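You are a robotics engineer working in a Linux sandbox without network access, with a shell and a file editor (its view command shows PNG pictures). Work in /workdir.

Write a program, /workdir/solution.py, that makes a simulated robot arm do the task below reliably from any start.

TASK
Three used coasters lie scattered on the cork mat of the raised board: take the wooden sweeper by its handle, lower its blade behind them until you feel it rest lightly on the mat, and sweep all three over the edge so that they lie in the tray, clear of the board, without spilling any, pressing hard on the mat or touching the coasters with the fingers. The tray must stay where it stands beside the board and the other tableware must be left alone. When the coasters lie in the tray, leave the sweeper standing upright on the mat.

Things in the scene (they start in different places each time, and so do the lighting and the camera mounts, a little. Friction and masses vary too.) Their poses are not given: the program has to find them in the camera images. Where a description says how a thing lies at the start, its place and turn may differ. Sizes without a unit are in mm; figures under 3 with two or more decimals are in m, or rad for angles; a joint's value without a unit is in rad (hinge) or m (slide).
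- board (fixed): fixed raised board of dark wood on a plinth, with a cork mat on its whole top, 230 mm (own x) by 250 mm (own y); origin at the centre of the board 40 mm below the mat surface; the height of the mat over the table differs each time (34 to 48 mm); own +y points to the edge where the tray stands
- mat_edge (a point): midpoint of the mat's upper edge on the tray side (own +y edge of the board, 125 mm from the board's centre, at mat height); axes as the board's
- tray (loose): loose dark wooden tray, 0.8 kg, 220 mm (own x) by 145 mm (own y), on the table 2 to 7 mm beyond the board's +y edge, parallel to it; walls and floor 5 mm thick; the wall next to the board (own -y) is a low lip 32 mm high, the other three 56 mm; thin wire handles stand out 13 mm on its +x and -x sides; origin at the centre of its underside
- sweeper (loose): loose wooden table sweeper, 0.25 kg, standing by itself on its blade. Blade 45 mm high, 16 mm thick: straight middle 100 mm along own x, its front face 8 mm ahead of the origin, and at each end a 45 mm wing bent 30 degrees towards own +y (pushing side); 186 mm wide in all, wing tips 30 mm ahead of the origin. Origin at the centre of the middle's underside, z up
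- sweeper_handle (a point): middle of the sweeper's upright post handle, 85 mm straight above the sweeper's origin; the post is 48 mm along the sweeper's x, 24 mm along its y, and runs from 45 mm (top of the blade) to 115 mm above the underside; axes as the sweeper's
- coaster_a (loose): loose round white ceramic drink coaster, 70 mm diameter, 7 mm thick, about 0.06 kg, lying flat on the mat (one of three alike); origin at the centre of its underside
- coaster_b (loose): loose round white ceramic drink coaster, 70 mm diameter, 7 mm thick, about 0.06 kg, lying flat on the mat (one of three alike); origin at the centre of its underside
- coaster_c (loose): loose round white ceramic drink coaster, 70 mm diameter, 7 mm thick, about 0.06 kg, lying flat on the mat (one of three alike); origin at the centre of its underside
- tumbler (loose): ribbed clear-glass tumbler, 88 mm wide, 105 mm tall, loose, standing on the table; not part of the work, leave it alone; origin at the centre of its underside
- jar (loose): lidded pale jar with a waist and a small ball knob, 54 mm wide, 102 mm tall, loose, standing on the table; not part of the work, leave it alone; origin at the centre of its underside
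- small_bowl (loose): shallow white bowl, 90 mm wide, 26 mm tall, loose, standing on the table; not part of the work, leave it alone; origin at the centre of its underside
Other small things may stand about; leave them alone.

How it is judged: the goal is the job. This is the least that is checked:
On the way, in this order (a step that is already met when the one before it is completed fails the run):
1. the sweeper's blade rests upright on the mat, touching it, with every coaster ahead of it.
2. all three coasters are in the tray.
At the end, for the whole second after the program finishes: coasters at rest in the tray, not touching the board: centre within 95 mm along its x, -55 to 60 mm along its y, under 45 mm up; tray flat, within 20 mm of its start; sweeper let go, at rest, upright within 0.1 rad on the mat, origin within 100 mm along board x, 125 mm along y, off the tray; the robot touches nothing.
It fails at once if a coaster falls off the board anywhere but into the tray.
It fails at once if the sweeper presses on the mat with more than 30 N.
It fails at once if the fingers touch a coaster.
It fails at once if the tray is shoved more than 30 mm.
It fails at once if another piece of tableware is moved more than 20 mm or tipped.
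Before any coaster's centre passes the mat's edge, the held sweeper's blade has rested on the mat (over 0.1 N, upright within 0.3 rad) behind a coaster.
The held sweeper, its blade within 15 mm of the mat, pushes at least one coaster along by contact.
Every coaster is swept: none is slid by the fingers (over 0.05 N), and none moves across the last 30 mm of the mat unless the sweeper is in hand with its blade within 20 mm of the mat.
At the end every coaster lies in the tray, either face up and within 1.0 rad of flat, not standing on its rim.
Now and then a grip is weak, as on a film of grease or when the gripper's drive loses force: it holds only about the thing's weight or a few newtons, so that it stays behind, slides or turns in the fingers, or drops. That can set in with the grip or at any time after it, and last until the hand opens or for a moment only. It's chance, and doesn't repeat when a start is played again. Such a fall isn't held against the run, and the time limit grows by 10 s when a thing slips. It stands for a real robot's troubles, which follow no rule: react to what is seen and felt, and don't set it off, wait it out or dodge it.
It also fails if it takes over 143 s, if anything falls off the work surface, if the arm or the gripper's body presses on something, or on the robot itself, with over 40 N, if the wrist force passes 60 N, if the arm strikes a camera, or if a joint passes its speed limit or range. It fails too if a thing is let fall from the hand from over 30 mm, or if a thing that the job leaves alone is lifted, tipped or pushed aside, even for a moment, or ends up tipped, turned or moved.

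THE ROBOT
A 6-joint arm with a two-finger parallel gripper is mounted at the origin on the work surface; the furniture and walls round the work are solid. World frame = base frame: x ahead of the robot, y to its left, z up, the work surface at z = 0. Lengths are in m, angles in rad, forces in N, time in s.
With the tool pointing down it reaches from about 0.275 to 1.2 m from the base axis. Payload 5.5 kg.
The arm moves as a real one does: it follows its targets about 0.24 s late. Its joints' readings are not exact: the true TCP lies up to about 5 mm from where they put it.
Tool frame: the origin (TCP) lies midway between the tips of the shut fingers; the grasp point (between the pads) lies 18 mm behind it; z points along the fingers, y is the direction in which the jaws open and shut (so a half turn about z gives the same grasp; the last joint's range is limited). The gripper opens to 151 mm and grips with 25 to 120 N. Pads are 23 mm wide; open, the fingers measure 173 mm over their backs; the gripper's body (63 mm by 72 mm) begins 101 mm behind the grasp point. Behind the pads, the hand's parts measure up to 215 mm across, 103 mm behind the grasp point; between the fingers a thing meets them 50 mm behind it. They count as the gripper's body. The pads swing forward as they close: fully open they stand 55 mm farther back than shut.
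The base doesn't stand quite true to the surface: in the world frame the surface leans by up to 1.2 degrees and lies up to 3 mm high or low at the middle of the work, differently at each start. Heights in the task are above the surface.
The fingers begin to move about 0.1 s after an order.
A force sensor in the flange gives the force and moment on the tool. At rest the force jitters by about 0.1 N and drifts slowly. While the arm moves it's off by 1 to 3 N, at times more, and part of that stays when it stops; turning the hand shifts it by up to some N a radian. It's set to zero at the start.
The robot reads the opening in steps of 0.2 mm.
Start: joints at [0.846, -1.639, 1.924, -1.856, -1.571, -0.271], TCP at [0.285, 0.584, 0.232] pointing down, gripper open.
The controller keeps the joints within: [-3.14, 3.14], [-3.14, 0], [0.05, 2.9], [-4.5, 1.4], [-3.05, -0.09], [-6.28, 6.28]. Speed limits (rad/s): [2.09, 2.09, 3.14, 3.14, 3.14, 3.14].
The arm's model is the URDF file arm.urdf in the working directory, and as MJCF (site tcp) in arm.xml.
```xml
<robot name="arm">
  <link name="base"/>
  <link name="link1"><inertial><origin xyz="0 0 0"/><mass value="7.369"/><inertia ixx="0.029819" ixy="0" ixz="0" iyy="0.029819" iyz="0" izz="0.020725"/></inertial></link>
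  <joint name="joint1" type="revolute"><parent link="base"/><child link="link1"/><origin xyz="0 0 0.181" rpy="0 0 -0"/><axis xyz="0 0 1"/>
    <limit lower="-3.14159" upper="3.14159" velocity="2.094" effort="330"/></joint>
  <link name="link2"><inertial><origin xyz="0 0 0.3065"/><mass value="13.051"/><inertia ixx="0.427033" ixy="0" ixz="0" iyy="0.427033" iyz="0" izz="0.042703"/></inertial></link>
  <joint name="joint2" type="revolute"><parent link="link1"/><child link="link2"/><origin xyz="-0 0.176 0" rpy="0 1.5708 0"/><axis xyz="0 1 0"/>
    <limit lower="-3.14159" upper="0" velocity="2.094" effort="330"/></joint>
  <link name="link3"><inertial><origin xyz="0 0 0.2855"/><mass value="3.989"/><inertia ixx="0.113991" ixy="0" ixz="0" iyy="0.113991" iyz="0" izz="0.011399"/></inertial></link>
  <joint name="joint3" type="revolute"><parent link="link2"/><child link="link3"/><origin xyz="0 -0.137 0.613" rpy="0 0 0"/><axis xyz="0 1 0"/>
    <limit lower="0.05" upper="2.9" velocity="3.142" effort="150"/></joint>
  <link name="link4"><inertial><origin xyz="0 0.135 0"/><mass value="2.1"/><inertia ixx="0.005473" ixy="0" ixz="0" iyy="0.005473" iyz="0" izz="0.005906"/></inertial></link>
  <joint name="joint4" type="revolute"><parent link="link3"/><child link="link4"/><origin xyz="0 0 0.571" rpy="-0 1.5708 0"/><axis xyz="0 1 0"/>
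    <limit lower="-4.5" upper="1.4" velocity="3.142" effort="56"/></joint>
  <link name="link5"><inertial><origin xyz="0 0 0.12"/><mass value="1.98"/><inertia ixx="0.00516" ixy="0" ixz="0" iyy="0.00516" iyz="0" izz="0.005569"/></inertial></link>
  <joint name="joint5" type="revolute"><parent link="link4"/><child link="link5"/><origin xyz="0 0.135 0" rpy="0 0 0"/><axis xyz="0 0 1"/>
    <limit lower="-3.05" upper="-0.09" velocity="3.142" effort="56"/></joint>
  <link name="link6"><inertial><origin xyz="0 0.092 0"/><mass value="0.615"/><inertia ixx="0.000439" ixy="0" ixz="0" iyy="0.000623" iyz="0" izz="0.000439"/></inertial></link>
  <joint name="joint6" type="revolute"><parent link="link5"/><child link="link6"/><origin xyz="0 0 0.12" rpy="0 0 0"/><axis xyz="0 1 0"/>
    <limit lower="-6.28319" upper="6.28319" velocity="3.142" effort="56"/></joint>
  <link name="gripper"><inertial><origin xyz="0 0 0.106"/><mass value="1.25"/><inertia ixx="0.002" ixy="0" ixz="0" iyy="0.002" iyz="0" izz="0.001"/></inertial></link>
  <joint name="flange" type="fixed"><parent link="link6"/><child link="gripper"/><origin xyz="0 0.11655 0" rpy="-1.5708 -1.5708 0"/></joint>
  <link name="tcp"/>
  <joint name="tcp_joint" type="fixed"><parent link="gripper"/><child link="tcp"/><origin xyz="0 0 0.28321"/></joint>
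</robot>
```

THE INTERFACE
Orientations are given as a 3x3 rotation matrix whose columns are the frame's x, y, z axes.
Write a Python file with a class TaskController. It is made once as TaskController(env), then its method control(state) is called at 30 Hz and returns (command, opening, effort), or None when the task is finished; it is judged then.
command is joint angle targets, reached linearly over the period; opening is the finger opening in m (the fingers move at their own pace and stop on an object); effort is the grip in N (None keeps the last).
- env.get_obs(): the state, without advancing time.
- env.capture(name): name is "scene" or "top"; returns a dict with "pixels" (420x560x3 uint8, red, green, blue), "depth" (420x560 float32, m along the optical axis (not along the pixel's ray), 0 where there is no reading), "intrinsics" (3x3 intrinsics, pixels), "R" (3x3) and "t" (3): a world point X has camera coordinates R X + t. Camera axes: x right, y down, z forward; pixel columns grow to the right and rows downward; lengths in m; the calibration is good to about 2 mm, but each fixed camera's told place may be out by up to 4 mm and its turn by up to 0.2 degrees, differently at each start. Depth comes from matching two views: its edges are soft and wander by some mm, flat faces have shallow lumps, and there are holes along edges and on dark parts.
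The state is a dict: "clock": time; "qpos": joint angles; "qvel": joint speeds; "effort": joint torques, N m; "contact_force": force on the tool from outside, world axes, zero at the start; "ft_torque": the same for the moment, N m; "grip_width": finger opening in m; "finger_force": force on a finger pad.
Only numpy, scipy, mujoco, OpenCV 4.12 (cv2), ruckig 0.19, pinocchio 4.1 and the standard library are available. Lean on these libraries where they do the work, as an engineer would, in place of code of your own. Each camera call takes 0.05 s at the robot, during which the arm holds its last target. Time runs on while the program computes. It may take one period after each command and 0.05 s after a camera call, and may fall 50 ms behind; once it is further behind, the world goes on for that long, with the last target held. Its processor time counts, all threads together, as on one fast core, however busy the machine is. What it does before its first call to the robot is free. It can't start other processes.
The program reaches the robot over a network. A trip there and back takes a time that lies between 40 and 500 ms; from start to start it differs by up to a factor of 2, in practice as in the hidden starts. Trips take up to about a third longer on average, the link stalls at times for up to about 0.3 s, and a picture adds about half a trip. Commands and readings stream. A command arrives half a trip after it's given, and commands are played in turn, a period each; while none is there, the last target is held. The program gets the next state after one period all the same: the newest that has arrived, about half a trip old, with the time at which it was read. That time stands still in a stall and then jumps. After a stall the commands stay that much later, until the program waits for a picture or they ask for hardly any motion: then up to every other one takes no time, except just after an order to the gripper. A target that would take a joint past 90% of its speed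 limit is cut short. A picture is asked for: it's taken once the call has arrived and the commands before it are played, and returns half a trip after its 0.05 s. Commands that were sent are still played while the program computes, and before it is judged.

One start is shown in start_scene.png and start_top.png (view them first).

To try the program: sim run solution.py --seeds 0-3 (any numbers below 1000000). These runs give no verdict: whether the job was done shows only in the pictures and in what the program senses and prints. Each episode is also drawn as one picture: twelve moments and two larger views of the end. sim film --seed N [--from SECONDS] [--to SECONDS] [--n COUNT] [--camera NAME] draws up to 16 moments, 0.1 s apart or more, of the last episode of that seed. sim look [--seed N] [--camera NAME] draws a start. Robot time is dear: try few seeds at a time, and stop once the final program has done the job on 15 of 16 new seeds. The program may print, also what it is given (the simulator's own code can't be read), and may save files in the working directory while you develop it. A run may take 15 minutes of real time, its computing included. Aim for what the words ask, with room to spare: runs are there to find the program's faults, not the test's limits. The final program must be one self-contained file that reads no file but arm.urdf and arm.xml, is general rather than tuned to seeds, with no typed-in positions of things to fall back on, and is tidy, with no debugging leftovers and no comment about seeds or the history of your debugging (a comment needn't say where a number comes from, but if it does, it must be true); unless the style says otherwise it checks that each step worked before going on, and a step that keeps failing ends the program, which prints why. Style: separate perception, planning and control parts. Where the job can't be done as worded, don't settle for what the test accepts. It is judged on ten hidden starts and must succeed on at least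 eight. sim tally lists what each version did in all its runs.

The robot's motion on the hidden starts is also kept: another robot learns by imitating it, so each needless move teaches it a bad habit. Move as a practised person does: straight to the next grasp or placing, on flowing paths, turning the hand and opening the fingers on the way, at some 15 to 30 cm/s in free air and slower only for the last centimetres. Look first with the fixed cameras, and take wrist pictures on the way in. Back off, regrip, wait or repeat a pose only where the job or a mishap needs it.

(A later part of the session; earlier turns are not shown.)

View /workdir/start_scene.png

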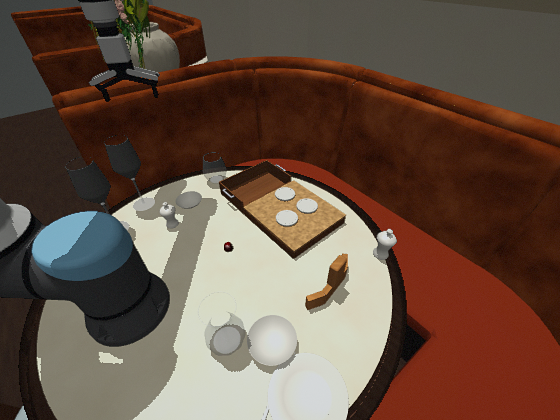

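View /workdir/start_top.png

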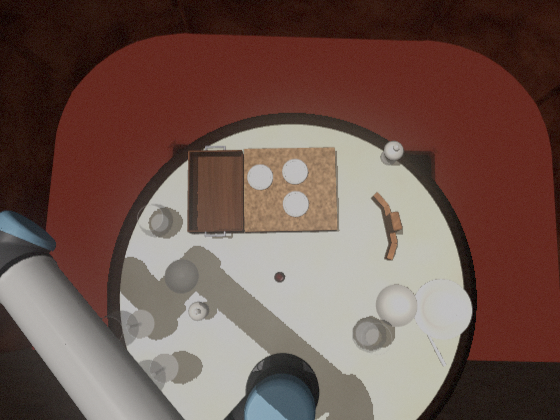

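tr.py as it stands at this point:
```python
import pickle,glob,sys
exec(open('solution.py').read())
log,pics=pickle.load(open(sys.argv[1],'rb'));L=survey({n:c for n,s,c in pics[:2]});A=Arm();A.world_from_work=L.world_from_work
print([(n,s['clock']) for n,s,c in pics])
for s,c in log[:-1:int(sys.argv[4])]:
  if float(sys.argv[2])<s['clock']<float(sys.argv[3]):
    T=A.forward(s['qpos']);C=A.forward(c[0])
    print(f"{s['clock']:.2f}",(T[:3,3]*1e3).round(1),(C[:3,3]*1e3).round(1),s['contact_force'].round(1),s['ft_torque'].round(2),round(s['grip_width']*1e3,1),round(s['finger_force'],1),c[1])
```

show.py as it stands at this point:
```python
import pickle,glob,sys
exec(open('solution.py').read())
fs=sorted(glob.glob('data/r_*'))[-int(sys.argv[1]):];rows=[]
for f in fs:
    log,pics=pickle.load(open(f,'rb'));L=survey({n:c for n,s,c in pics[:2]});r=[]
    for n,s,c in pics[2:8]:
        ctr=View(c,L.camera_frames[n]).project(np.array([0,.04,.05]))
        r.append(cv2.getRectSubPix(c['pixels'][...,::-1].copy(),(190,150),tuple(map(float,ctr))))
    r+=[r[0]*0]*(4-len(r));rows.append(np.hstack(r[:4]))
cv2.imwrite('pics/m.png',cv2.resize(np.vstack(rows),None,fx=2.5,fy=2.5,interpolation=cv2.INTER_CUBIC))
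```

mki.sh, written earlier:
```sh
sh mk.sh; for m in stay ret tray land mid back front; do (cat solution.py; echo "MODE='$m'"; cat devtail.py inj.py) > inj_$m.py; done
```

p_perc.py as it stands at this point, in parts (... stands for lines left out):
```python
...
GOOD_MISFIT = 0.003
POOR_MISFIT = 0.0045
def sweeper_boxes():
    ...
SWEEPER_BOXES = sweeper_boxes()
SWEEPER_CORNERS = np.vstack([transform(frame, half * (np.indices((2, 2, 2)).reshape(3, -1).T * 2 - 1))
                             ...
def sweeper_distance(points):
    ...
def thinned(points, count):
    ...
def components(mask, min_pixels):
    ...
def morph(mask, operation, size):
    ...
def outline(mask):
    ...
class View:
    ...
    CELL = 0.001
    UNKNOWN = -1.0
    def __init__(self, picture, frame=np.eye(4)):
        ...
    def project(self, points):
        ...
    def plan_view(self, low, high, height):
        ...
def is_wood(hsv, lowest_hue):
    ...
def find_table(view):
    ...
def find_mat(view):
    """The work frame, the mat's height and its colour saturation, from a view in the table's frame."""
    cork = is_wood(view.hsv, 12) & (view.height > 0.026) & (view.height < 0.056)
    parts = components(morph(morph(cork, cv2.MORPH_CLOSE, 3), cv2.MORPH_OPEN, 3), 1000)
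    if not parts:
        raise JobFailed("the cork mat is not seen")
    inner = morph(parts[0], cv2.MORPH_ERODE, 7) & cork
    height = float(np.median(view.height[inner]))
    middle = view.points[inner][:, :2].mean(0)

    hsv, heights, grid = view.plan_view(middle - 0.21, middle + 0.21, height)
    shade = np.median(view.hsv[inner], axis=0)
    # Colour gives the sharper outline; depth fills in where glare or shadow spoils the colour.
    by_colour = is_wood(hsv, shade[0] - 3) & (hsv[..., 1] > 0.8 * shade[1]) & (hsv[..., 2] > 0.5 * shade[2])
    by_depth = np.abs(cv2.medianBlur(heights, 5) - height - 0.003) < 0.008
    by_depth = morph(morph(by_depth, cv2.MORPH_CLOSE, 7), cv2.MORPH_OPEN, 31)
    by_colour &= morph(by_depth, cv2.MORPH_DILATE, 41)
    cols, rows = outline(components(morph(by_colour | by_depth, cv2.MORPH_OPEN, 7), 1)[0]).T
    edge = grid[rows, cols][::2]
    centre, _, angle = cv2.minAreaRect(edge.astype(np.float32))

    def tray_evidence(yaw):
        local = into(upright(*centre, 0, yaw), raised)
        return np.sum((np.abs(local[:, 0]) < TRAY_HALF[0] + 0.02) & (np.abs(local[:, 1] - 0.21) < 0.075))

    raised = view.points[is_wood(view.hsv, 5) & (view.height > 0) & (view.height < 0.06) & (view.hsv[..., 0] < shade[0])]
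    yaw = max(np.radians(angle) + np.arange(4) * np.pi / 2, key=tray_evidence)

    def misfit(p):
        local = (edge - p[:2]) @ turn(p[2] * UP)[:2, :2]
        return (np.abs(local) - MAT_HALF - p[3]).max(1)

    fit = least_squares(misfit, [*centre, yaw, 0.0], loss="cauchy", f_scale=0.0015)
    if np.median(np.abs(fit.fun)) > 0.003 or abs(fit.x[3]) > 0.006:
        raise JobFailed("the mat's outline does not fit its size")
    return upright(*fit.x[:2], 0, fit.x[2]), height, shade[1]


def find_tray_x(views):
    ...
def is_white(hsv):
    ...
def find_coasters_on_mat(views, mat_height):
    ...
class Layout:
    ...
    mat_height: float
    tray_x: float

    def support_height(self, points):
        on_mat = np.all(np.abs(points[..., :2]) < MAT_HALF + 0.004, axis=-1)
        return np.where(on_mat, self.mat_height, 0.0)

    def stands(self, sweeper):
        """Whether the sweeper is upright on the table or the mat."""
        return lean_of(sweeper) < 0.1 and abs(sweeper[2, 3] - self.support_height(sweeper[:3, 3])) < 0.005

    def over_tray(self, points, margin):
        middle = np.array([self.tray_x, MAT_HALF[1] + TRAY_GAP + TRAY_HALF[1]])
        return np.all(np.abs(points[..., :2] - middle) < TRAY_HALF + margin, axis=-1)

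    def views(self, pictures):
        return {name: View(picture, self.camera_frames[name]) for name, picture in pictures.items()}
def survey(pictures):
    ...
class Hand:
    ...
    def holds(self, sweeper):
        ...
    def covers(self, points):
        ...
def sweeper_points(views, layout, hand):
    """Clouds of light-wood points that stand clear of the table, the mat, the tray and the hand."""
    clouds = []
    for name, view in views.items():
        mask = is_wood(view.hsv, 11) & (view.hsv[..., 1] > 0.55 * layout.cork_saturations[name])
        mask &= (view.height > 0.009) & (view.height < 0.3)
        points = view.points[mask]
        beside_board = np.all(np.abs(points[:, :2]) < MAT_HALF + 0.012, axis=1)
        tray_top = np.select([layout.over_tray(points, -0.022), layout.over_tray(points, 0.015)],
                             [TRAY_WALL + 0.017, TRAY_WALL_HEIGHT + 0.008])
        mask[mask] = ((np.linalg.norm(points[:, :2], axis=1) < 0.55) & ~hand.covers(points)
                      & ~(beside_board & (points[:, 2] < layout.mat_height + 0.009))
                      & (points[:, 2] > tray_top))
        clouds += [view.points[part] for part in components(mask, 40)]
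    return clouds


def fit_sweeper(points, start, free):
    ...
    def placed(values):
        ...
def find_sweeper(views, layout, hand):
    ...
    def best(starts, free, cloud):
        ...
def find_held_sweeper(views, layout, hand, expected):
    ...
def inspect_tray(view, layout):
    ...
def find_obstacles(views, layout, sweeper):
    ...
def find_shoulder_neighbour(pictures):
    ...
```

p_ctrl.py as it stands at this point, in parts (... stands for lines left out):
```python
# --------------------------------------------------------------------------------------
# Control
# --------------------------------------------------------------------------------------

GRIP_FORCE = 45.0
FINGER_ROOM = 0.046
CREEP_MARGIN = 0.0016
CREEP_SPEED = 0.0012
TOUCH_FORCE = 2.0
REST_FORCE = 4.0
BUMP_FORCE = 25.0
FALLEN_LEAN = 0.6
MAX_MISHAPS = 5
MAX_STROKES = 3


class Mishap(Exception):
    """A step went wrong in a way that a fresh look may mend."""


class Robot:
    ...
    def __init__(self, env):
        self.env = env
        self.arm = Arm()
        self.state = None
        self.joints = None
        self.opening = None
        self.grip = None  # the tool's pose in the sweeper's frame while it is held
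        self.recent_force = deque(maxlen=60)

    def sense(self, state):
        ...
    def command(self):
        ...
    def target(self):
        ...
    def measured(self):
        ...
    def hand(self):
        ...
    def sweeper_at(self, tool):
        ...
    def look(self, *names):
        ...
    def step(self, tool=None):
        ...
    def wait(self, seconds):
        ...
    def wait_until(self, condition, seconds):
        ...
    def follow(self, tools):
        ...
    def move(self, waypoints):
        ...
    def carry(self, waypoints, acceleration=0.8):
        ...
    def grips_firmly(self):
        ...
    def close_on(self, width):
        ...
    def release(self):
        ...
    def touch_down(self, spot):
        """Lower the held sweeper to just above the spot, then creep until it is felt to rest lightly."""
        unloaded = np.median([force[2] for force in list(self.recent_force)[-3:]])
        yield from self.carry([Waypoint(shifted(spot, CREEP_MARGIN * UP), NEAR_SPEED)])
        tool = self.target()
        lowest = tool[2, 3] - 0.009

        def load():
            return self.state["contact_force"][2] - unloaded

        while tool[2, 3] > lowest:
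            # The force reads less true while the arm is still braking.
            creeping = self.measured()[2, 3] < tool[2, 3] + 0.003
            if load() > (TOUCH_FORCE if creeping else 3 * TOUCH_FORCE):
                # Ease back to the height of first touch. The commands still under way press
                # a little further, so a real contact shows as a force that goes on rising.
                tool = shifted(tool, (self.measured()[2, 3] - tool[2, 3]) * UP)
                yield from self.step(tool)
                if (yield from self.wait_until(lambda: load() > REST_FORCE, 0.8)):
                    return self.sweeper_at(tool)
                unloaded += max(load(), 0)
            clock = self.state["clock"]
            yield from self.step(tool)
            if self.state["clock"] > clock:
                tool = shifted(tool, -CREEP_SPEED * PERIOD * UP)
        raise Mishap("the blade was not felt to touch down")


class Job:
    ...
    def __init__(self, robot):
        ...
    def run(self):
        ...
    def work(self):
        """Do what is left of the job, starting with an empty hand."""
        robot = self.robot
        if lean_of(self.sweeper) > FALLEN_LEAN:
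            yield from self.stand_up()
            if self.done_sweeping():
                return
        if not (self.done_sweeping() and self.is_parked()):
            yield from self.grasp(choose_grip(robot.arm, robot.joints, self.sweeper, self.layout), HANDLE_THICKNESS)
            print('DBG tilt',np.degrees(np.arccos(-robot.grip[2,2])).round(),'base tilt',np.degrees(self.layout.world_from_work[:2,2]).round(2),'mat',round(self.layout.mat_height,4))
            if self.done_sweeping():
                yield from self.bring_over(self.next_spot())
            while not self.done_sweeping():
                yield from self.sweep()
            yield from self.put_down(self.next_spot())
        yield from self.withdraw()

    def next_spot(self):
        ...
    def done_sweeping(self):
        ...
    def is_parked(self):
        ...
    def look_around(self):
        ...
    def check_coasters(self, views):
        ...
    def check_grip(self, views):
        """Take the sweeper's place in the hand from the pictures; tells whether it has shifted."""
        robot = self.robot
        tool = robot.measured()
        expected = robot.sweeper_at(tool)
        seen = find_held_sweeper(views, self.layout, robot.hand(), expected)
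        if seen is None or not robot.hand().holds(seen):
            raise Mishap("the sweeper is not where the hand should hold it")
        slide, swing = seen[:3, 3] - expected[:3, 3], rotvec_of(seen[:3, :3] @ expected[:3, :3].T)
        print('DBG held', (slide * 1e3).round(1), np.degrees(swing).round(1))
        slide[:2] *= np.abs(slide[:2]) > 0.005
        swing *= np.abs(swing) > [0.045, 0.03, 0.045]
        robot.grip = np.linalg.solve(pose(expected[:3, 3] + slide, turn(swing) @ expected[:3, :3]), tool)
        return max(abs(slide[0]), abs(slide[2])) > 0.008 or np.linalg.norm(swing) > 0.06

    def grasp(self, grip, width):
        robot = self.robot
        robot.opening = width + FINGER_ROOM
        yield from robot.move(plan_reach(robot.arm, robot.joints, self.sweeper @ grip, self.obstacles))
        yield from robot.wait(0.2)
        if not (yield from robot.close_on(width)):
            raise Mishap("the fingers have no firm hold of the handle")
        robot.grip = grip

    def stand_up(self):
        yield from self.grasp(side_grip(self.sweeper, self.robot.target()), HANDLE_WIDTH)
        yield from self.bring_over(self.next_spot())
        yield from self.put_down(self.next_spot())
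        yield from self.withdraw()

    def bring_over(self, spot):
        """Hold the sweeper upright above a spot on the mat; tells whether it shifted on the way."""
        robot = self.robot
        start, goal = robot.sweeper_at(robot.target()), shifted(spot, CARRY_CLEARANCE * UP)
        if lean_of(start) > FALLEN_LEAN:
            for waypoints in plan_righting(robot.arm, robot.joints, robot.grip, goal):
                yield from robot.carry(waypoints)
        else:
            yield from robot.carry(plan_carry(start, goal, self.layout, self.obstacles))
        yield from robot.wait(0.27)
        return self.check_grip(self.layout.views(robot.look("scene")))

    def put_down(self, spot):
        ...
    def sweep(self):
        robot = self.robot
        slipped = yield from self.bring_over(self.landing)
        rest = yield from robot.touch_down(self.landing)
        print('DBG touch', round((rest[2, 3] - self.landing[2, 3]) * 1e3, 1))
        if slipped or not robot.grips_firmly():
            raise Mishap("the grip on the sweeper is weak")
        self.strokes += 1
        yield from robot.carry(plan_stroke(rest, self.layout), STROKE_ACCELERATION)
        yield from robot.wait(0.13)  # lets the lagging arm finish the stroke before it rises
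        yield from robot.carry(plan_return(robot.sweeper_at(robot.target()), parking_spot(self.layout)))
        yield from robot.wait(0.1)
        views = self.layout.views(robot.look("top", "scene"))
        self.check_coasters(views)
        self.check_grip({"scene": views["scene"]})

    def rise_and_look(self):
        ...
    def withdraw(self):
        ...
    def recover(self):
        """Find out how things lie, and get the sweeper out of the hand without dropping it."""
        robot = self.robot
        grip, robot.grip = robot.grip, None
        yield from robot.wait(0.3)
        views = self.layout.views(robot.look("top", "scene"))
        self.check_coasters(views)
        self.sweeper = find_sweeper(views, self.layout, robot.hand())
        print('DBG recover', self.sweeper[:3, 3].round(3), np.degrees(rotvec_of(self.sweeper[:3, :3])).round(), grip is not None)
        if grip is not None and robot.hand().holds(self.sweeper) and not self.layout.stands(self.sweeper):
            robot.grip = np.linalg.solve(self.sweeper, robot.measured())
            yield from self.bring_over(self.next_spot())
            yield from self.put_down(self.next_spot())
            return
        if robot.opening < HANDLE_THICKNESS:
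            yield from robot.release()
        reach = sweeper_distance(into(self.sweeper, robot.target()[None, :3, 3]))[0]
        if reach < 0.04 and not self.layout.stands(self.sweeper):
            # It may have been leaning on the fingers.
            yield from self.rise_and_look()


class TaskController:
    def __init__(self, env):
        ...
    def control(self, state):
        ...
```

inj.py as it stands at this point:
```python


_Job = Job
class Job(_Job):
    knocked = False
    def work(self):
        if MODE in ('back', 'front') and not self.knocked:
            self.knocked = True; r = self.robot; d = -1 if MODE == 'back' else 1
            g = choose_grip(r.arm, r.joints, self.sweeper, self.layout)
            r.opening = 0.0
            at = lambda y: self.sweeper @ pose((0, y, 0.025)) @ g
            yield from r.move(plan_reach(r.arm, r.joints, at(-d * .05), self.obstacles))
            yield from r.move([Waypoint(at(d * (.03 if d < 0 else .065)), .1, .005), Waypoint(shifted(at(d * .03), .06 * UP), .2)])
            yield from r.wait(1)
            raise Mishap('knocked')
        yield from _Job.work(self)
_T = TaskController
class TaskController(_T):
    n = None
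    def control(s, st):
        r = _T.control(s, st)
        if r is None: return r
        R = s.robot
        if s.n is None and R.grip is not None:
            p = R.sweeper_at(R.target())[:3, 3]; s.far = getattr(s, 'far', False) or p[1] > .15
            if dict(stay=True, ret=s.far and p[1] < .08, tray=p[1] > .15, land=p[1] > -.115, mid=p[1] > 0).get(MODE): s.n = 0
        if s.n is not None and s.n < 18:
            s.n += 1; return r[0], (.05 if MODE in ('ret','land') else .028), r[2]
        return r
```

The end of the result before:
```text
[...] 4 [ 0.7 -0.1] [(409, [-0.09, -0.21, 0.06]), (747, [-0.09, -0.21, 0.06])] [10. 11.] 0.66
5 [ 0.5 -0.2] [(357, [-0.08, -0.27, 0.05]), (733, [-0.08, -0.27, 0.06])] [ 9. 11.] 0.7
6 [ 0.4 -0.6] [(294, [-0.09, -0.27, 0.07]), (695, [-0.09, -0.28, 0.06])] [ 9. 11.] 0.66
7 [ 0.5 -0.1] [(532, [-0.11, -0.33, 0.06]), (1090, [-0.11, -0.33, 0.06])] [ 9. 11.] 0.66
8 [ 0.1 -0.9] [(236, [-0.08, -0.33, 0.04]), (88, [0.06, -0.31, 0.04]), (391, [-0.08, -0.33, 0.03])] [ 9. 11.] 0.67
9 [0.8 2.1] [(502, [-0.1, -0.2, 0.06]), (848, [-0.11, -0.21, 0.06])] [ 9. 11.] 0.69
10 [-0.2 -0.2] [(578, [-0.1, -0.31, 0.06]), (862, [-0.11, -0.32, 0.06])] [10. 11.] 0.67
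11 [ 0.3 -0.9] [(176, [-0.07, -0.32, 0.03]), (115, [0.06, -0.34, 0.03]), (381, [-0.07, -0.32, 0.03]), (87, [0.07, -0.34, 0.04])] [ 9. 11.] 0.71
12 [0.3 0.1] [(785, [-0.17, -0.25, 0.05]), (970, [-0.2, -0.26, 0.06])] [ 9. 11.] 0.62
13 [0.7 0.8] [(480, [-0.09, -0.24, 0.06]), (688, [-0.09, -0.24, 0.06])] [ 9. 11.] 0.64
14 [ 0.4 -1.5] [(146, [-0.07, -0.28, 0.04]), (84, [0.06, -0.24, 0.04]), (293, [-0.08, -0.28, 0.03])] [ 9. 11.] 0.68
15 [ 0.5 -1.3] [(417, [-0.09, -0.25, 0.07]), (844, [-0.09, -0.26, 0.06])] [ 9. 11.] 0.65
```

```bash
cd /workdir; sed -i 's/is_wood(view.hsv, 12)/is_wood(view.hsv, 10)/; s/is_wood(view.hsv, 11)/is_wood(view.hsv, 9)/; s/axis=1) < 0.55)/axis=1) < 0.5)/' p_perc.py; sh mki.sh; python3 t9.py; (sim run inj_tray.py --seeds 15; sim run inj_front.py --seeds 16; sim run inj_land.py --seeds 12) | grep -v "^1 run"
```

```text
0 3 6 [0.042 0.27 ] []
1 3 2 [0.05  0.274] []
2 3 -1 [0.042 0.273] []
3 3 -3 [0.044 0.268] []
4 3 -1 [0.044 0.273] []
5 3 6 [0.046 0.267] []
6 3 -5 [0.048 0.268] []
7 3 3 [0.042 0.267] []
8 3 1 [0.048 0.272] []
9 3 4 [0.04  0.271] []
10 3 6 [0.045 0.271] []
11 3 3 [0.044 0.272] []
12 3 0 [0.042 0.276] []
13 3 5 [0.043 0.27 ] []
14 3 0 [0.045 0.268] []
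15 3 0 [0.048 0.275] []
seed 15: ran (29.99 s, 0.29 s of it while the program computed)
  peaks (forces smoothed over 0.04 s; joint_speed as a share of its limit): {'wrist_N': 8.57, 'joint_speed': 0.23}
  printed:
    DBG tilt 30.0 base tilt [-0.15 -0.97] mat 0.0441
    DBG held [-0.2 -1.4 -1.6] [-1.  -0.1  0.5]
    DBG touch -0.8
    15.1 s: the sweeper slipped out of the fingers
    DBG tray 0 87 35.0
    DBG recover [-0.     0.152  0.   ] [0. 0. 0.] False
    DBG tilt 30.0 base tilt [-0.15 -0.97] mat 0.0441
    DBG held [1.6 5.9 3.2] [ 1.4 -0.7  0.4]
    DBG touch -1.2
    DBG left [-0.    -0.022  0.044] 0.0
    /workdir/data/r_1799219828.857.pkl end 27.67
seed 15 drawn, picture: /workdir/pics/film_32_15.png
seed 16: ran (30.74 s, 0.41 s of it while the program computed)
  peaks (forces smoothed over 0.04 s; joint_speed as a share of its limit): {'wrist_N': 8.58, 'joint_speed': 0.25}
  printed:
    9.0 s: knocked
    DBG tray 3 0 inf
    DBG recover [-0.047 -0.181  0.   ] [  0.   0. -13.] False
    DBG tilt 30.0 base tilt [0.13 0.51] mat 0.0459
    DBG held [-0.9  0.2 -1. ] [ 0.5 -0.3  0.4]
    DBG touch -0.1
    DBG tray 0 104 26.0
    DBG held [-0.2  3.5 -0.8] [ 0.8 -0.9 -0.1]
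    DBG touch -0.2
    DBG left [-0.    -0.017  0.046] 0.0
    /workdir/data/r_1799219890.485.pkl end 28.23
seed 16 drawn, picture: /workdir/pics/film_33_16.png
seed 12: ran (37.13 s, 0.78 s of it while the program computed)
  peaks (forces smoothed over 0.04 s; joint_speed as a share of its limit): {'wrist_N': 45.52, 'joint_speed': 0.24}
  printed:
    DBG tilt 30.0 base tilt [-0.82  0.58] mat 0.0432
    DBG held [  2.5 -27.3 -21. ] [-9.  -0.6 -1.7]
    DBG touch 0.9
    11.5 s: the grip on the sweeper is weak
    DBG tray 3 0 -40.0
    DBG recover [ 0.005 -0.099  0.046] [-8. -0. -1.] True
    DBG held [ 0.3 21.8 -2. ] [11.3 -0.6  2.2]
    DBG touch 3.6
    DBG tilt 30.0 base tilt [-0.82  0.58] mat 0.0432
    DBG held [ 1.7  3.4 -6. ] [ 0.  -0.7  0.5]
    DBG touch -2.6
    DBG tray 0 97 27.0
    DBG held [2.1 3.7 0.7] [ 1.1 -0.4  1.1]
    DBG touch -1.1
    DBG left [ 0.005 -0.017  0.043] 0.0
    /workdir/data/r_1799219972.300.pkl end 34.82
seed 12 drawn, picture: /workdir/pics/film_34_12.png
```

```bash
cd /workdir; python3 tr.py data/r_1799219972.300.pkl 7.5 22 4 | cut -c1-150;  sim film --seed 12 --from 8 --to 22 --n 12
```

View /workdir/pics/film_32_15.png

```text
[('top', 0.4667), ('scene', 1.2417), ('scene', 10.7167), ('top', 12.5333), ('scene', 13.3), ('scene', 15.4083), ('scene', 20.6417), ('top', 28.7167), 
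7.62 [ -19.  -334.6   70.4] [ -19.  -334.7   69.4] [-0.1  2.   1.2] [-0.37 -1.56  0.07] 43.7 0.0 0.0
7.74 [ -19.  -334.8   69.8] [ -19.  -334.7   69.4] [-1.4  0.2  3.2] [-0.2  -1.18  0.07] 23.7 4.9 0.0
7.89 [ -18.9 -334.8   69.9] [ -19.  -334.7   73.9] [-0.4  3.2  9. ] [ 0.81 -0.03 -0.2 ] 22.8 44.5 0.0
8.02 [ -18.9 -334.8   69.9] [ -19.  -334.7   91.5] [-0.5  3.  10. ] [ 0.91  0.15 -0.21] 22.8 44.6 0.0
8.15 [ -18.9 -334.8   69.9] [ -19.  -334.4  117.5] [-0.6  3.3 10.7] [ 0.95  0.22 -0.22] 22.8 44.7 0.0
8.28 [ -18.9 -334.8   69.9] [ -18.4 -323.4  135.1] [-0.2  3.4 10.6] [ 0.96  0.24 -0.23] 22.8 44.7 0.0
8.42 [ -18.9 -334.7   70. ] [ -17.2 -299.   137.7] [0.6 2.8 3.4] [ 0.38 -1.38 -0.2 ] 22.8 44.4 0.0
8.56 [ -19.2 -334.4   73.3] [ -15.8 -273.   137.7] [-0.4  2.1 -3.5] [-0.57 -2.2   0.11] 22.8 44.8 0.0
8.68 [ -19.2 -334.4   83.4] [ -14.4 -246.9  137.7] [-0.8  2.  -4.5] [-0.56 -2.18  0.1 ] 22.8 44.8 0.0
8.82 [ -18.9 -333.8  103.5] [ -13.1 -220.9  137.7] [ 0.   1.8 -2. ] [-0.71 -2.04  0.18] 22.8 44.8 0.0
8.94 [ -18.2 -327.6  120.5] [ -11.7 -194.9  137.7] [-0.1 -0.5 -1.1] [-0.74 -1.93  0.21] 22.8 44.8 0.0
9.07 [ -17.3 -311.4  130.8] [ -10.3 -168.8  137.7] [ 1.   1.3 -1.4] [-0.58 -2.    0.13] 22.8 44.8 0.0
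9.20 [ -16.2 -290.7  134.9] [  -8.9 -142.8  137.7] [-0.2  0.4 -2.1] [-0.48 -2.06  0.1 ] 22.8 44.8 0.0
9.35 [ -14.8 -264.4  136.7] [  -7.6 -117.3  137.7] [-0.4  1.6 -2.7] [-0.41 -2.11  0.1 ] 22.8 44.8 0.0
9.48 [ -13.5 -240.8  137.3] [  -6.7 -100.8  137.7] [ 0.5  1.8 -1.7] [-0.37 -2.11  0.09] 22.8 44.8 0.0
9.62 [ -12.  -214.4  137.5] [ -6.5 -96.9 137.7] [ 0.7  1.5 -1.4] [-0.29 -2.13  0.07] 22.8 44.8 0.0
9.76 [ -10.6 -188.7  137.5] [ -6.5 -96.9 137.7] [ 0.4  0.7 -2.6] [-0.24 -2.15  0.06] 22.8 44.8 0.0
9.86 [  -9.6 -169.3  137.5] [ -6.5 -96.9 137.7] [-0.7  0.9 -1.3] [-0.2  -2.16  0.07] 22.8 44.8 0.0
10.82 [ -6.4 -97.2 137.7] [ -6.5 -95.6 137.8] [-0.5  0.3  2.1] [-0.29 -1.37  0.19] 50.0 0.5 0.0
10.96 [ -6.4 -97.1 137.7] [ -6.5 -91.6 138.3] [-1.   0.5  2.1] [-0.29 -1.36  0.2 ] 50.0 0.5 0.0
11.08 [ -6.4 -97.  137.7] [ -6.5 -87.6 138.5] [-0.9 -0.   2. ] [-0.3  -1.34  0.19] 50.0 0.5 0.0
11.22 [ -6.4 -97.  137.7] [ -6.5 -84.5 138.5] [-0.6  0.1  2.1] [-0.29 -1.37  0.19] 50.0 0.5 0.0
11.36 [ -6.5 -96.9 137.8] [ -6.5 -84.2 137.8] [-0.8  0.5  1.6] [-0.27 -1.36  0.19] 50.0 0.5 0.0
11.46 [ -6.5 -96.1 137.8] [ -6.5 -84.2 137.8] [-0.7  0.7  1.5] [-0.2  -1.53  0.13] 35.6 0.2 0.0
11.62 [ -6.3 -93.7 138.3] [ -6.5 -84.2 137.8] [-0.6 -0.7  6.5] [-1.11 -0.65  0.49] 27.3 41.1 0.0
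11.73 [ -6.4 -91.  138.5] [ -6.5 -84.2 137.8] [-0.9 -0.2  5.8] [-1.03 -0.79  0.48] 27.3 40.9 0.0
13.74 [ -6.2 -84.6 138.1] [ -6.5 -84.2 140. ] [-0.7 -1.2  6.9] [-1.14 -0.39  0.52] 27.1 41.8 0.0
13.87 [ -6.2 -84.6 138.1] [ -6.5 -84.4 153.6] [-0.7 -1.   6.9] [-1.14 -0.38  0.52] 27.1 41.8 0.0
13.99 [ -6.2 -84.6 138.1] [ -7.  -86.3 165.1] [-0.6 -1.4  6.8] [-1.14 -0.38  0.53] 27.1 41.8 0.0
14.12 [ -6.2 -84.6 138.1] [ -8.3 -92.6 165.7] [-1.  -1.1  6.7] [-1.14 -0.39  0.53] 27.1 41.8 0.0
14.25 [ -6.2 -84.6 138.2] [ -9.1 -96.2 162.6] [-0.4 -1.1  4.6] [-1.24 -0.75  0.51] 27.1 41.6 0.0
14.39 [ -6.5 -84.2 139.4] [ -9.1 -96.2 161.4] [ 0.3  2.9 -3.5] [-0.19 -2.35 -0.18] 22.6 43.7 0.0
14.52 [ -6.7 -84.1 145.4] [ -9.1 -96.2 161.4] [-0.6  2.  -2.8] [-0.69 -2.18  0.07] 22.4 44.9 0.0
14.66 [ -6.7 -85.3 155.8] [ -9.1 -96.2 161.3] [ 0.2  3.4 -2. ] [-0.62 -2.04 -0.  ] 22.4 44.9 0.0
15.61 [ -9.2 -96.2 161.3] [ -9.1 -96.7 158.9] [-0.4  2.2 -2.2] [-1.25 -2.12  0.08] 22.4 45.0 0.0
15.73 [ -9.2 -96.2 161.3] [ -9.1 -97.4 154.1] [-0.4  2.1 -2.5] [-1.25 -2.12  0.08] 22.4 45.0 0.0
15.88 [ -9.2 -96.2 161.3] [ -9.1 -98.2 148.9] [-0.4  1.7 -2.5] [-1.25 -2.12  0.08] 22.4 45.0 0.0
16.02 [ -9.2 -96.2 161.3] [ -9.1 -98.9 143.8] [-0.3  2.1 -2.6] [-1.26 -2.12  0.08] 22.4 45.0 0.0
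16.13 [ -9.1 -96.3 161. ] [ -9.1 -99.1 142.3] [-0.7  1.5 -1.8] [-1.26 -2.13  0.12] 22.4 45.0 0.0
16.27 [ -9.2 -96.6 159. ] [ -9.1 -99.1 142.2] [ 0.   2.5 -0.7] [-0.74 -2.06 -0.12] 20.8 51.1 0.0
16.41 [ -9.3 -97.1 155.6] [ -9.1 -99.1 142. ] [-0.2  2.  -1.6] [-1.02 -2.14  0.09] 20.8 51.0 0.0
16.54 [ -9.3 -97.7 151.7] [ -9.1 -99.1 141.9] [-0.   2.1 -1.4] [-0.86 -2.14  0.08] 20.8 51.0 0.0
16.68 [ -9.3 -98.3 147. ] [ -9.1 -99.1 141.7] [ 0.5  1.7 -1.3] [-0.62 -2.19  0.05] 20.8 51.0 0.0
16.81 [ -9.4 -98.5 144.3] [ -9.1 -99.1 144.3] [-2.3  3.   6.5] [0.43 0.07 0.  ] 20.8 51.9 0.0
16.94 [ -9.4 -98.7 143.8] [ -9.1 -99.1 144.3] [-5.5  7.9 29.1] [ 3.62  5.29 -0.74] 20.8 54.4 0.07
17.07 [ -9.3 -98.8 143.7] [ -9.1 -99.1 144.3] [-7.5  9.4 38. ] [ 4.87  7.52 -1.04] 20.8 55.6 0.07
17.21 [ -9.2 -98.9 143.6] [ -9.1 -99.1 144.3] [-8.2 10.1 42.9] [ 5.42  8.75 -1.16] 20.8 56.3 0.07
17.33 [ -9.2 -98.9 143.6] [ -9.1 -99.1 144.3] [-9.1 10.3 44.3] [ 5.67  9.29 -1.21] 20.8 56.6 0.07
17.43 [ -9.1 -98.8 143.8] [ -9.1 -99.1 144.3] [-2.   9.5 20.3] [ 3.66  2.51 -1.04] 21.5 44.3 0.07
17.61 [ -9.1 -99.  143.8] [ -8.8 -98.8 140.9] [-0.4  1.7  0.6] [-0.26 -1.6   0.03] 50.0 0.1 0.07
17.74 [ -9.1 -99.1 144.1] [ -7.9 -98.  130.9] [-0.5  1.1  0.9] [-0.32 -1.59  0.06] 69.4 0.0 0.07
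17.87 [ -9.1 -99.1 144.2] [ -6.9 -97.2 120.6] [-0.6  1.3  0.9] [-0.32 -1.59  0.07] 69.9 0.0 0.07
18.01 [ -9.1 -99.1 144.3] [ -6.5 -96.9 116.4] [-0.5  1.6  0.8] [-0.32 -1.6   0.07] 69.9 0.0 0.07
18.12 [ -9.1 -99.1 144.2] [ -6.5 -96.9 116.3] [-0.6  0.9  0.6] [-0.33 -1.57  0.08] 69.9 0.0 0.07
18.28 [ -8.7 -99.  141.1] [ -6.5 -96.9 116.3] [-0.4  1.9  1.5] [-0.33 -1.57  0.12] 69.9 0.0 0.0
18.41 [ -8.2 -98.5 135. ] [ -6.5 -96.9 116.3] [0.2 1.4 2. ] [-0.21 -1.58  0.07] 69.9 0.0 0.0
18.54 [ -7.5 -97.8 127.2] [ -6.5 -96.9 116.3] [-0.7  1.4  1.1] [-0.1  -1.63  0.07] 69.9 0.0 0.0
18.68 [ -7.  -97.2 121.1] [ -6.5 -96.9 116.3] [-0.1  1.1  0.9] [-0.03 -1.62  0.04] 69.9 0.0 0.0
18.81 [ -6.7 -97.  118.1] [ -6.5 -96.9 116.3] [0.1 1.8 1.2] [-0.03 -1.61  0.06] 69.9 0.0 0.0
18.94 [ -6.6 -96.9 117. ] [ -6.5 -96.9 116.3] [-0.   2.   1.6] [-0.02 -1.63  0.08] 58.5 0.0 0.0
19.07 [ -6.5 -96.9 116.5] [ -6.5 -96.9 116.3] [0.1 2.2 1.6] [ 0.17 -1.64 -0.03] 37.0 0.2 0.0
19.20 [ -6.5 -96.9 116.4] [ -6.5 -96.9 117.1] [-0.6  0.7 -1.6] [-0.63 -2.08  0.37] 22.6 49.0 0.0
19.30 [ -6.6 -96.8 116.2] [ -6.5 -96.9 127.3] [-0.2  2.  -1.4] [-0.07 -2.17  0.1 ] 22.6 49.0 0.0
19.43 [ -6.6 -96.8 116.1] [ -6.5 -96.9 137. ] [-0.3  2.1 -1.7] [-0.07 -2.17  0.1 ] 22.6 49.0 0.0
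19.62 [ -6.6 -96.8 116.1] [ -6.5 -96.9 137.7] [ 0.1  2.5 -1.2] [-0.07 -2.17  0.1 ] 22.6 49.0 0.0
19.71 [ -6.6 -96.8 116.1] [ -6.5 -96.9 137.7] [-0.1  2.2 -1.4] [-0.08 -2.18  0.09] 22.6 49.0 0.0
20.67 [ -6.6 -96.8 137.4] [ -6.5 -96.9 136.9] [ 0.1  2.3 -2.7] [-0.12 -2.12  0.1 ] 22.6 49.0 0.0
20.81 [ -6.6 -96.8 137.5] [ -6.5 -96.9 127.3] [ 0.   2.3 -3. ] [-0.12 -2.11  0.1 ] 22.6 49.0 0.0
20.89 [ -6.6 -96.8 137.5] [ -6.5 -96.9 120.4] [ 0.3  2.  -3. ] [-0.12 -2.12  0.1 ] 22.6 49.0 0.0
21.07 [ -6.6 -96.8 137.5] [ -6.5 -96.9 120.1] [ 0.   2.  -2.9] [-0.12 -2.12  0.1 ] 22.6 49.0 0.0
21.20 [ -6.6 -96.8 137.5] [ -6.5 -96.9 120. ] [-0.1  2.3 -2.8] [-0.13 -2.11  0.1 ] 22.6 49.0 0.0
21.33 [ -6.5 -96.9 136.4] [ -6.5 -96.9 119.8] [-0.2  1.9 -1.3] [-0.1  -2.09  0.1 ] 22.6 49.0 0.0
21.46 [ -6.4 -96.9 131.5] [ -6.5 -96.9 119.7] [-0.1  2.  -1.5] [-0.07 -2.16  0.1 ] 22.6 49.0 0.0
21.59 [ -6.6 -96.8 125.3] [ -6.5 -96.9 119.5] [-0.4  1.3 -2.8] [-0.09 -2.2   0.1 ] 22.6 49.0 0.0
21.74 [ -6.6 -96.8 121.8] [ -6.5 -96.9 119.3] [-0.5  1.3 -2.3] [-0.06 -2.19  0.09] 22.6 49.0 0.0
21.87 [ -6.6 -96.8 120.6] [ -6.5 -96.9 119.2] [-0.7  1.8 -2. ] [-0.08 -2.19  0.1 ] 22.6 49.0 0.0
picture: /workdir/pics/part_1_12.png
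```

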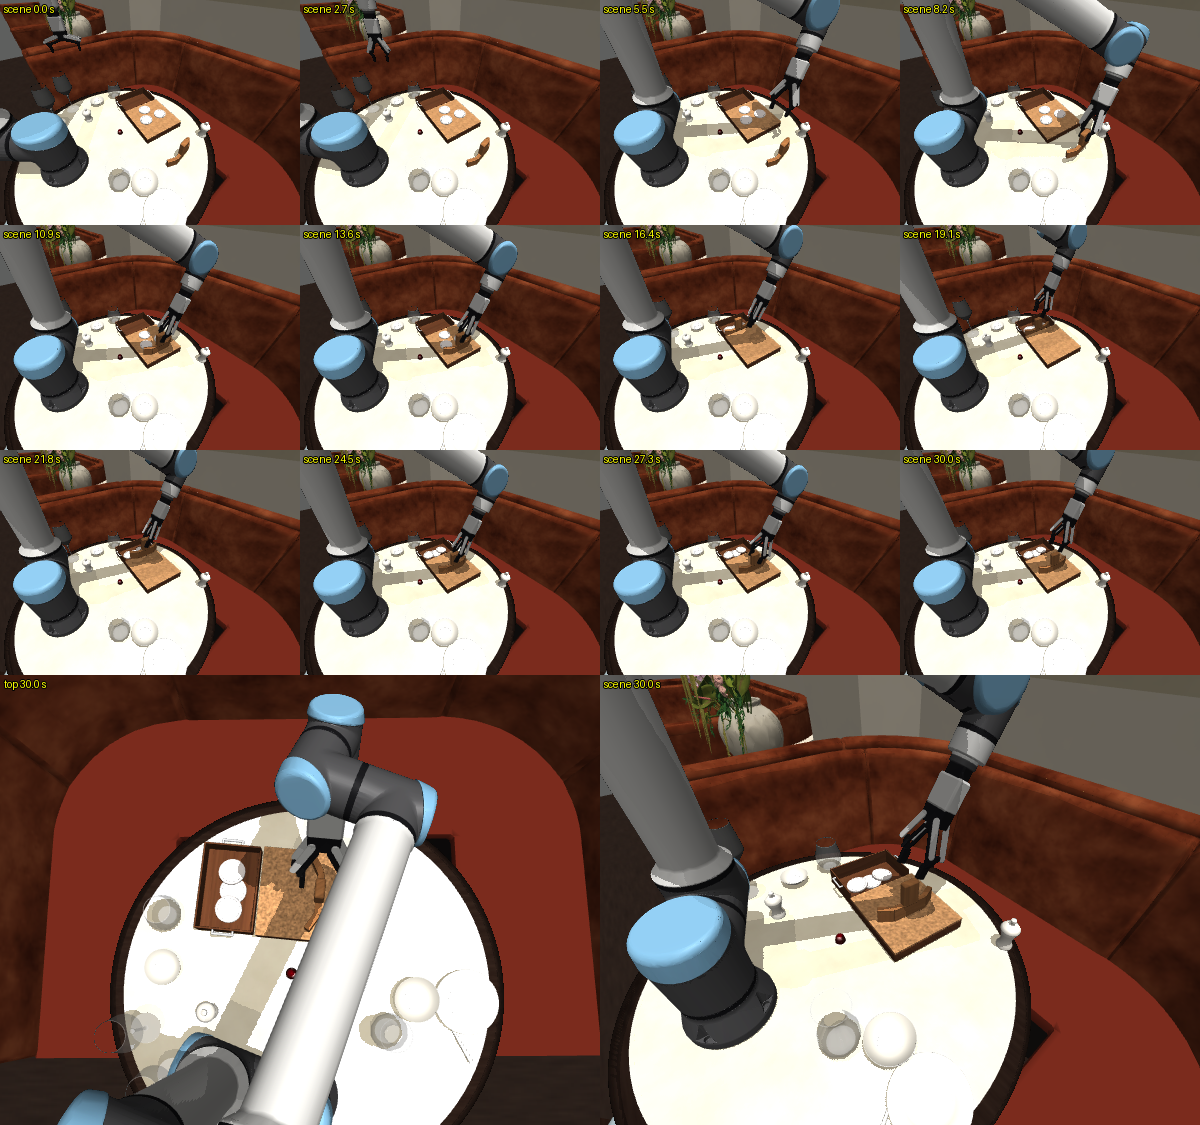

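```bash
cd /workdir; python3 - <<'E'
s=open('p_perc.py').read()
a=s.index("    def stands(");b=s.index("    def over_tray")
s=s[:a]+'''    def stands(self, sweeper, lean=0.1):
        """Whether the sweeper is upright on the table or the mat."""
        return lean_of(sweeper) < lean and abs(sweeper[2, 3] - self.support_height(sweeper[:3, 3])) < 0.006

'''+s[b:]
open('p_perc.py','w').write(s)
s=open('p_ctrl.py').read()
s=s.replace("robot.hand().holds(self.sweeper) and not self.layout.stands(self.sweeper):","robot.hand().holds(self.sweeper) and not self.layout.stands(self.sweeper, SETTLING_LEAN):")
s=s.replace("FALLEN_LEAN = 0.6\n","SETTLING_LEAN = 0.19  # from this lean the sweeper falls back onto its blade\nFALLEN_LEAN = 0.6\n").replace("MAX_STROKES = 3","MAX_STROKES = 4")
s=s.replace("CREEP_MARGIN = 0.0016\n","CREEP_MARGIN = 0.0016\nWARY_CREEP_MARGIN = 0.006\n")
s=s.replace("        self.recent_force = deque","        self.slipped = False  # whether the sweeper has shifted since the fingers closed\n        self.recent_force = deque")
s=s.replace("        yield from self.carry([Waypoint(shifted(spot, CREEP_MARGIN * UP), NEAR_SPEED)])","        margin = WARY_CREEP_MARGIN if self.slipped else CREEP_MARGIN\n        yield from self.carry([Waypoint(shifted(spot, margin * UP), NEAR_SPEED)])")
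s=s.replace("lowest = tool[2, 3] - 0.009","lowest = tool[2, 3] - margin - 0.007")
s=s.replace("from the pictures; tells whether it has shifted.","from the pictures.")
s=s.replace("        return max(abs(slide[0]), abs(slide[2])) > 0.008 or np.linalg.norm(swing) > 0.06","        robot.slipped |= max(abs(slide[0]), abs(slide[2])) > 0.008 or np.linalg.norm(swing) > 0.06")
s=s.replace("        robot.grip = grip\n","        robot.grip, robot.slipped = grip, False\n")
s=s.replace("robot.grip = np.linalg.solve(self.sweeper, robot.measured())","robot.grip, robot.slipped = np.linalg.solve(self.sweeper, robot.measured()), True")
s=s.replace("above a spot on the mat; tells whether it shifted on the way.","above a spot on the mat, and see how it sits in the hand.")
s=s.replace("        return self.check_grip(","        self.check_grip(").replace("slipped = yield from self.bring_over","yield from self.bring_over").replace("if slipped or","if robot.slipped or")
open('p_ctrl.py','w').write(s)
s=open('inj.py').read()
s=s.replace("_Job = Job\n",'''_ps = plan_stroke
_n = [0]
def plan_stroke(rest, layout):
    w = _ps(rest, layout); _n[0] += 1
    if MODE == 'slow' and _n[0] == 1: w[1] = Waypoint(shifted(w[1].pose, [0, -.042, 0]), .08)
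    return w
_Job = Job
''');open('inj.py','w').write(s)
E
sed -i 's/back front;/back front slow;/' mki.sh; sh mki.sh; (sim run inj_slow.py --seeds 16; sim run inj_land.py --seeds 12; sim run inj_ret.py --seeds 15) | grep -v "^1 run"; python3 show.py 3
```

View /workdir/pics/m.png

```text
seed 16: ran (25.52 s, 0.28 s of it while the program computed)
  peaks (forces smoothed over 0.04 s; joint_speed as a share of its limit): {'wrist_N': 10.04, 'joint_speed': 0.25}
  printed:
    DBG tilt 30.0 base tilt [0.13 0.51] mat 0.0459
    DBG held [-1.6 -0.3 -0.9] [-0.  -0.3 -0.1]
    DBG touch 0.1
    DBG tray 0 112 13.0
    DBG held [ 1.5  3.  -1.6] [ 0.5 -1.4  0.6]
    DBG touch -0.6
    DBG left [ 0.    -0.017  0.046] 0.0
    /workdir/data/r_1799220068.009.pkl end 23.07
seed 16 drawn, picture: /workdir/pics/film_35_16.png
seed 12: ran (35.06 s, 0.37 s of it while the program computed)
  peaks (forces smoothed over 0.04 s; joint_speed as a share of its limit): {'wrist_N': 23.22, 'joint_speed': 0.24}
  printed:
    DBG tilt 30.0 base tilt [-0.82  0.58] mat 0.0432
    DBG held [  2.8 -27.  -21.4] [-8.7 -0.4 -1.1]
    DBG touch 0.6
    11.5 s: the grip on the sweeper is weak
    DBG tray 3 0 -40.0
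    DBG recover [ 0.005 -0.083  0.043] [0. 0. 2.] True
    DBG tilt 30.0 base tilt [-0.82  0.58] mat 0.0432
    DBG held [ 1.4  2.9 -2.4] [-0.8 -0.3 -0.3]
    DBG touch -2.0
    DBG tray 0 100 22.0
    DBG held [2.2 3.8 0.6] [ 1.4 -0.6  0.8]
    DBG touch -1.3
    DBG left [ 0.005 -0.017  0.043] 0.0
    /workdir/data/r_1799220138.473.pkl end 32.58
seed 12 drawn, picture: /workdir/pics/film_36_12.png
seed 15: ran (34.98 s, 0.72 s of it while the program computed)
  peaks (forces smoothed over 0.04 s; joint_speed as a share of its limit): {'wrist_N': 14.98, 'joint_speed': 0.56}
  printed:
    DBG tilt 30.0 base tilt [-0.15 -0.97] mat 0.0441
    DBG held [-0.5 -1.8 -1.5] [-1.1  0.2  0.6]
    DBG touch -0.7
    DBG tray 0 100 24.0
    17.0 s: the sweeper is not where the hand should hold it
    DBG tray 0 100 24.0
    DBG recover [0.002 0.068 0.055] [87. -2.  0.] True
    DBG held [3.7 0.7 4.6] [ 1.6 -0.9 -0. ]
    DBG touch 1.1
    DBG left [ 0.003 -0.019  0.044] 0.0
    /workdir/data/r_1799220211.143.pkl end 32.64
seed 15 drawn, picture: /workdir/pics/film_37_15.png
```

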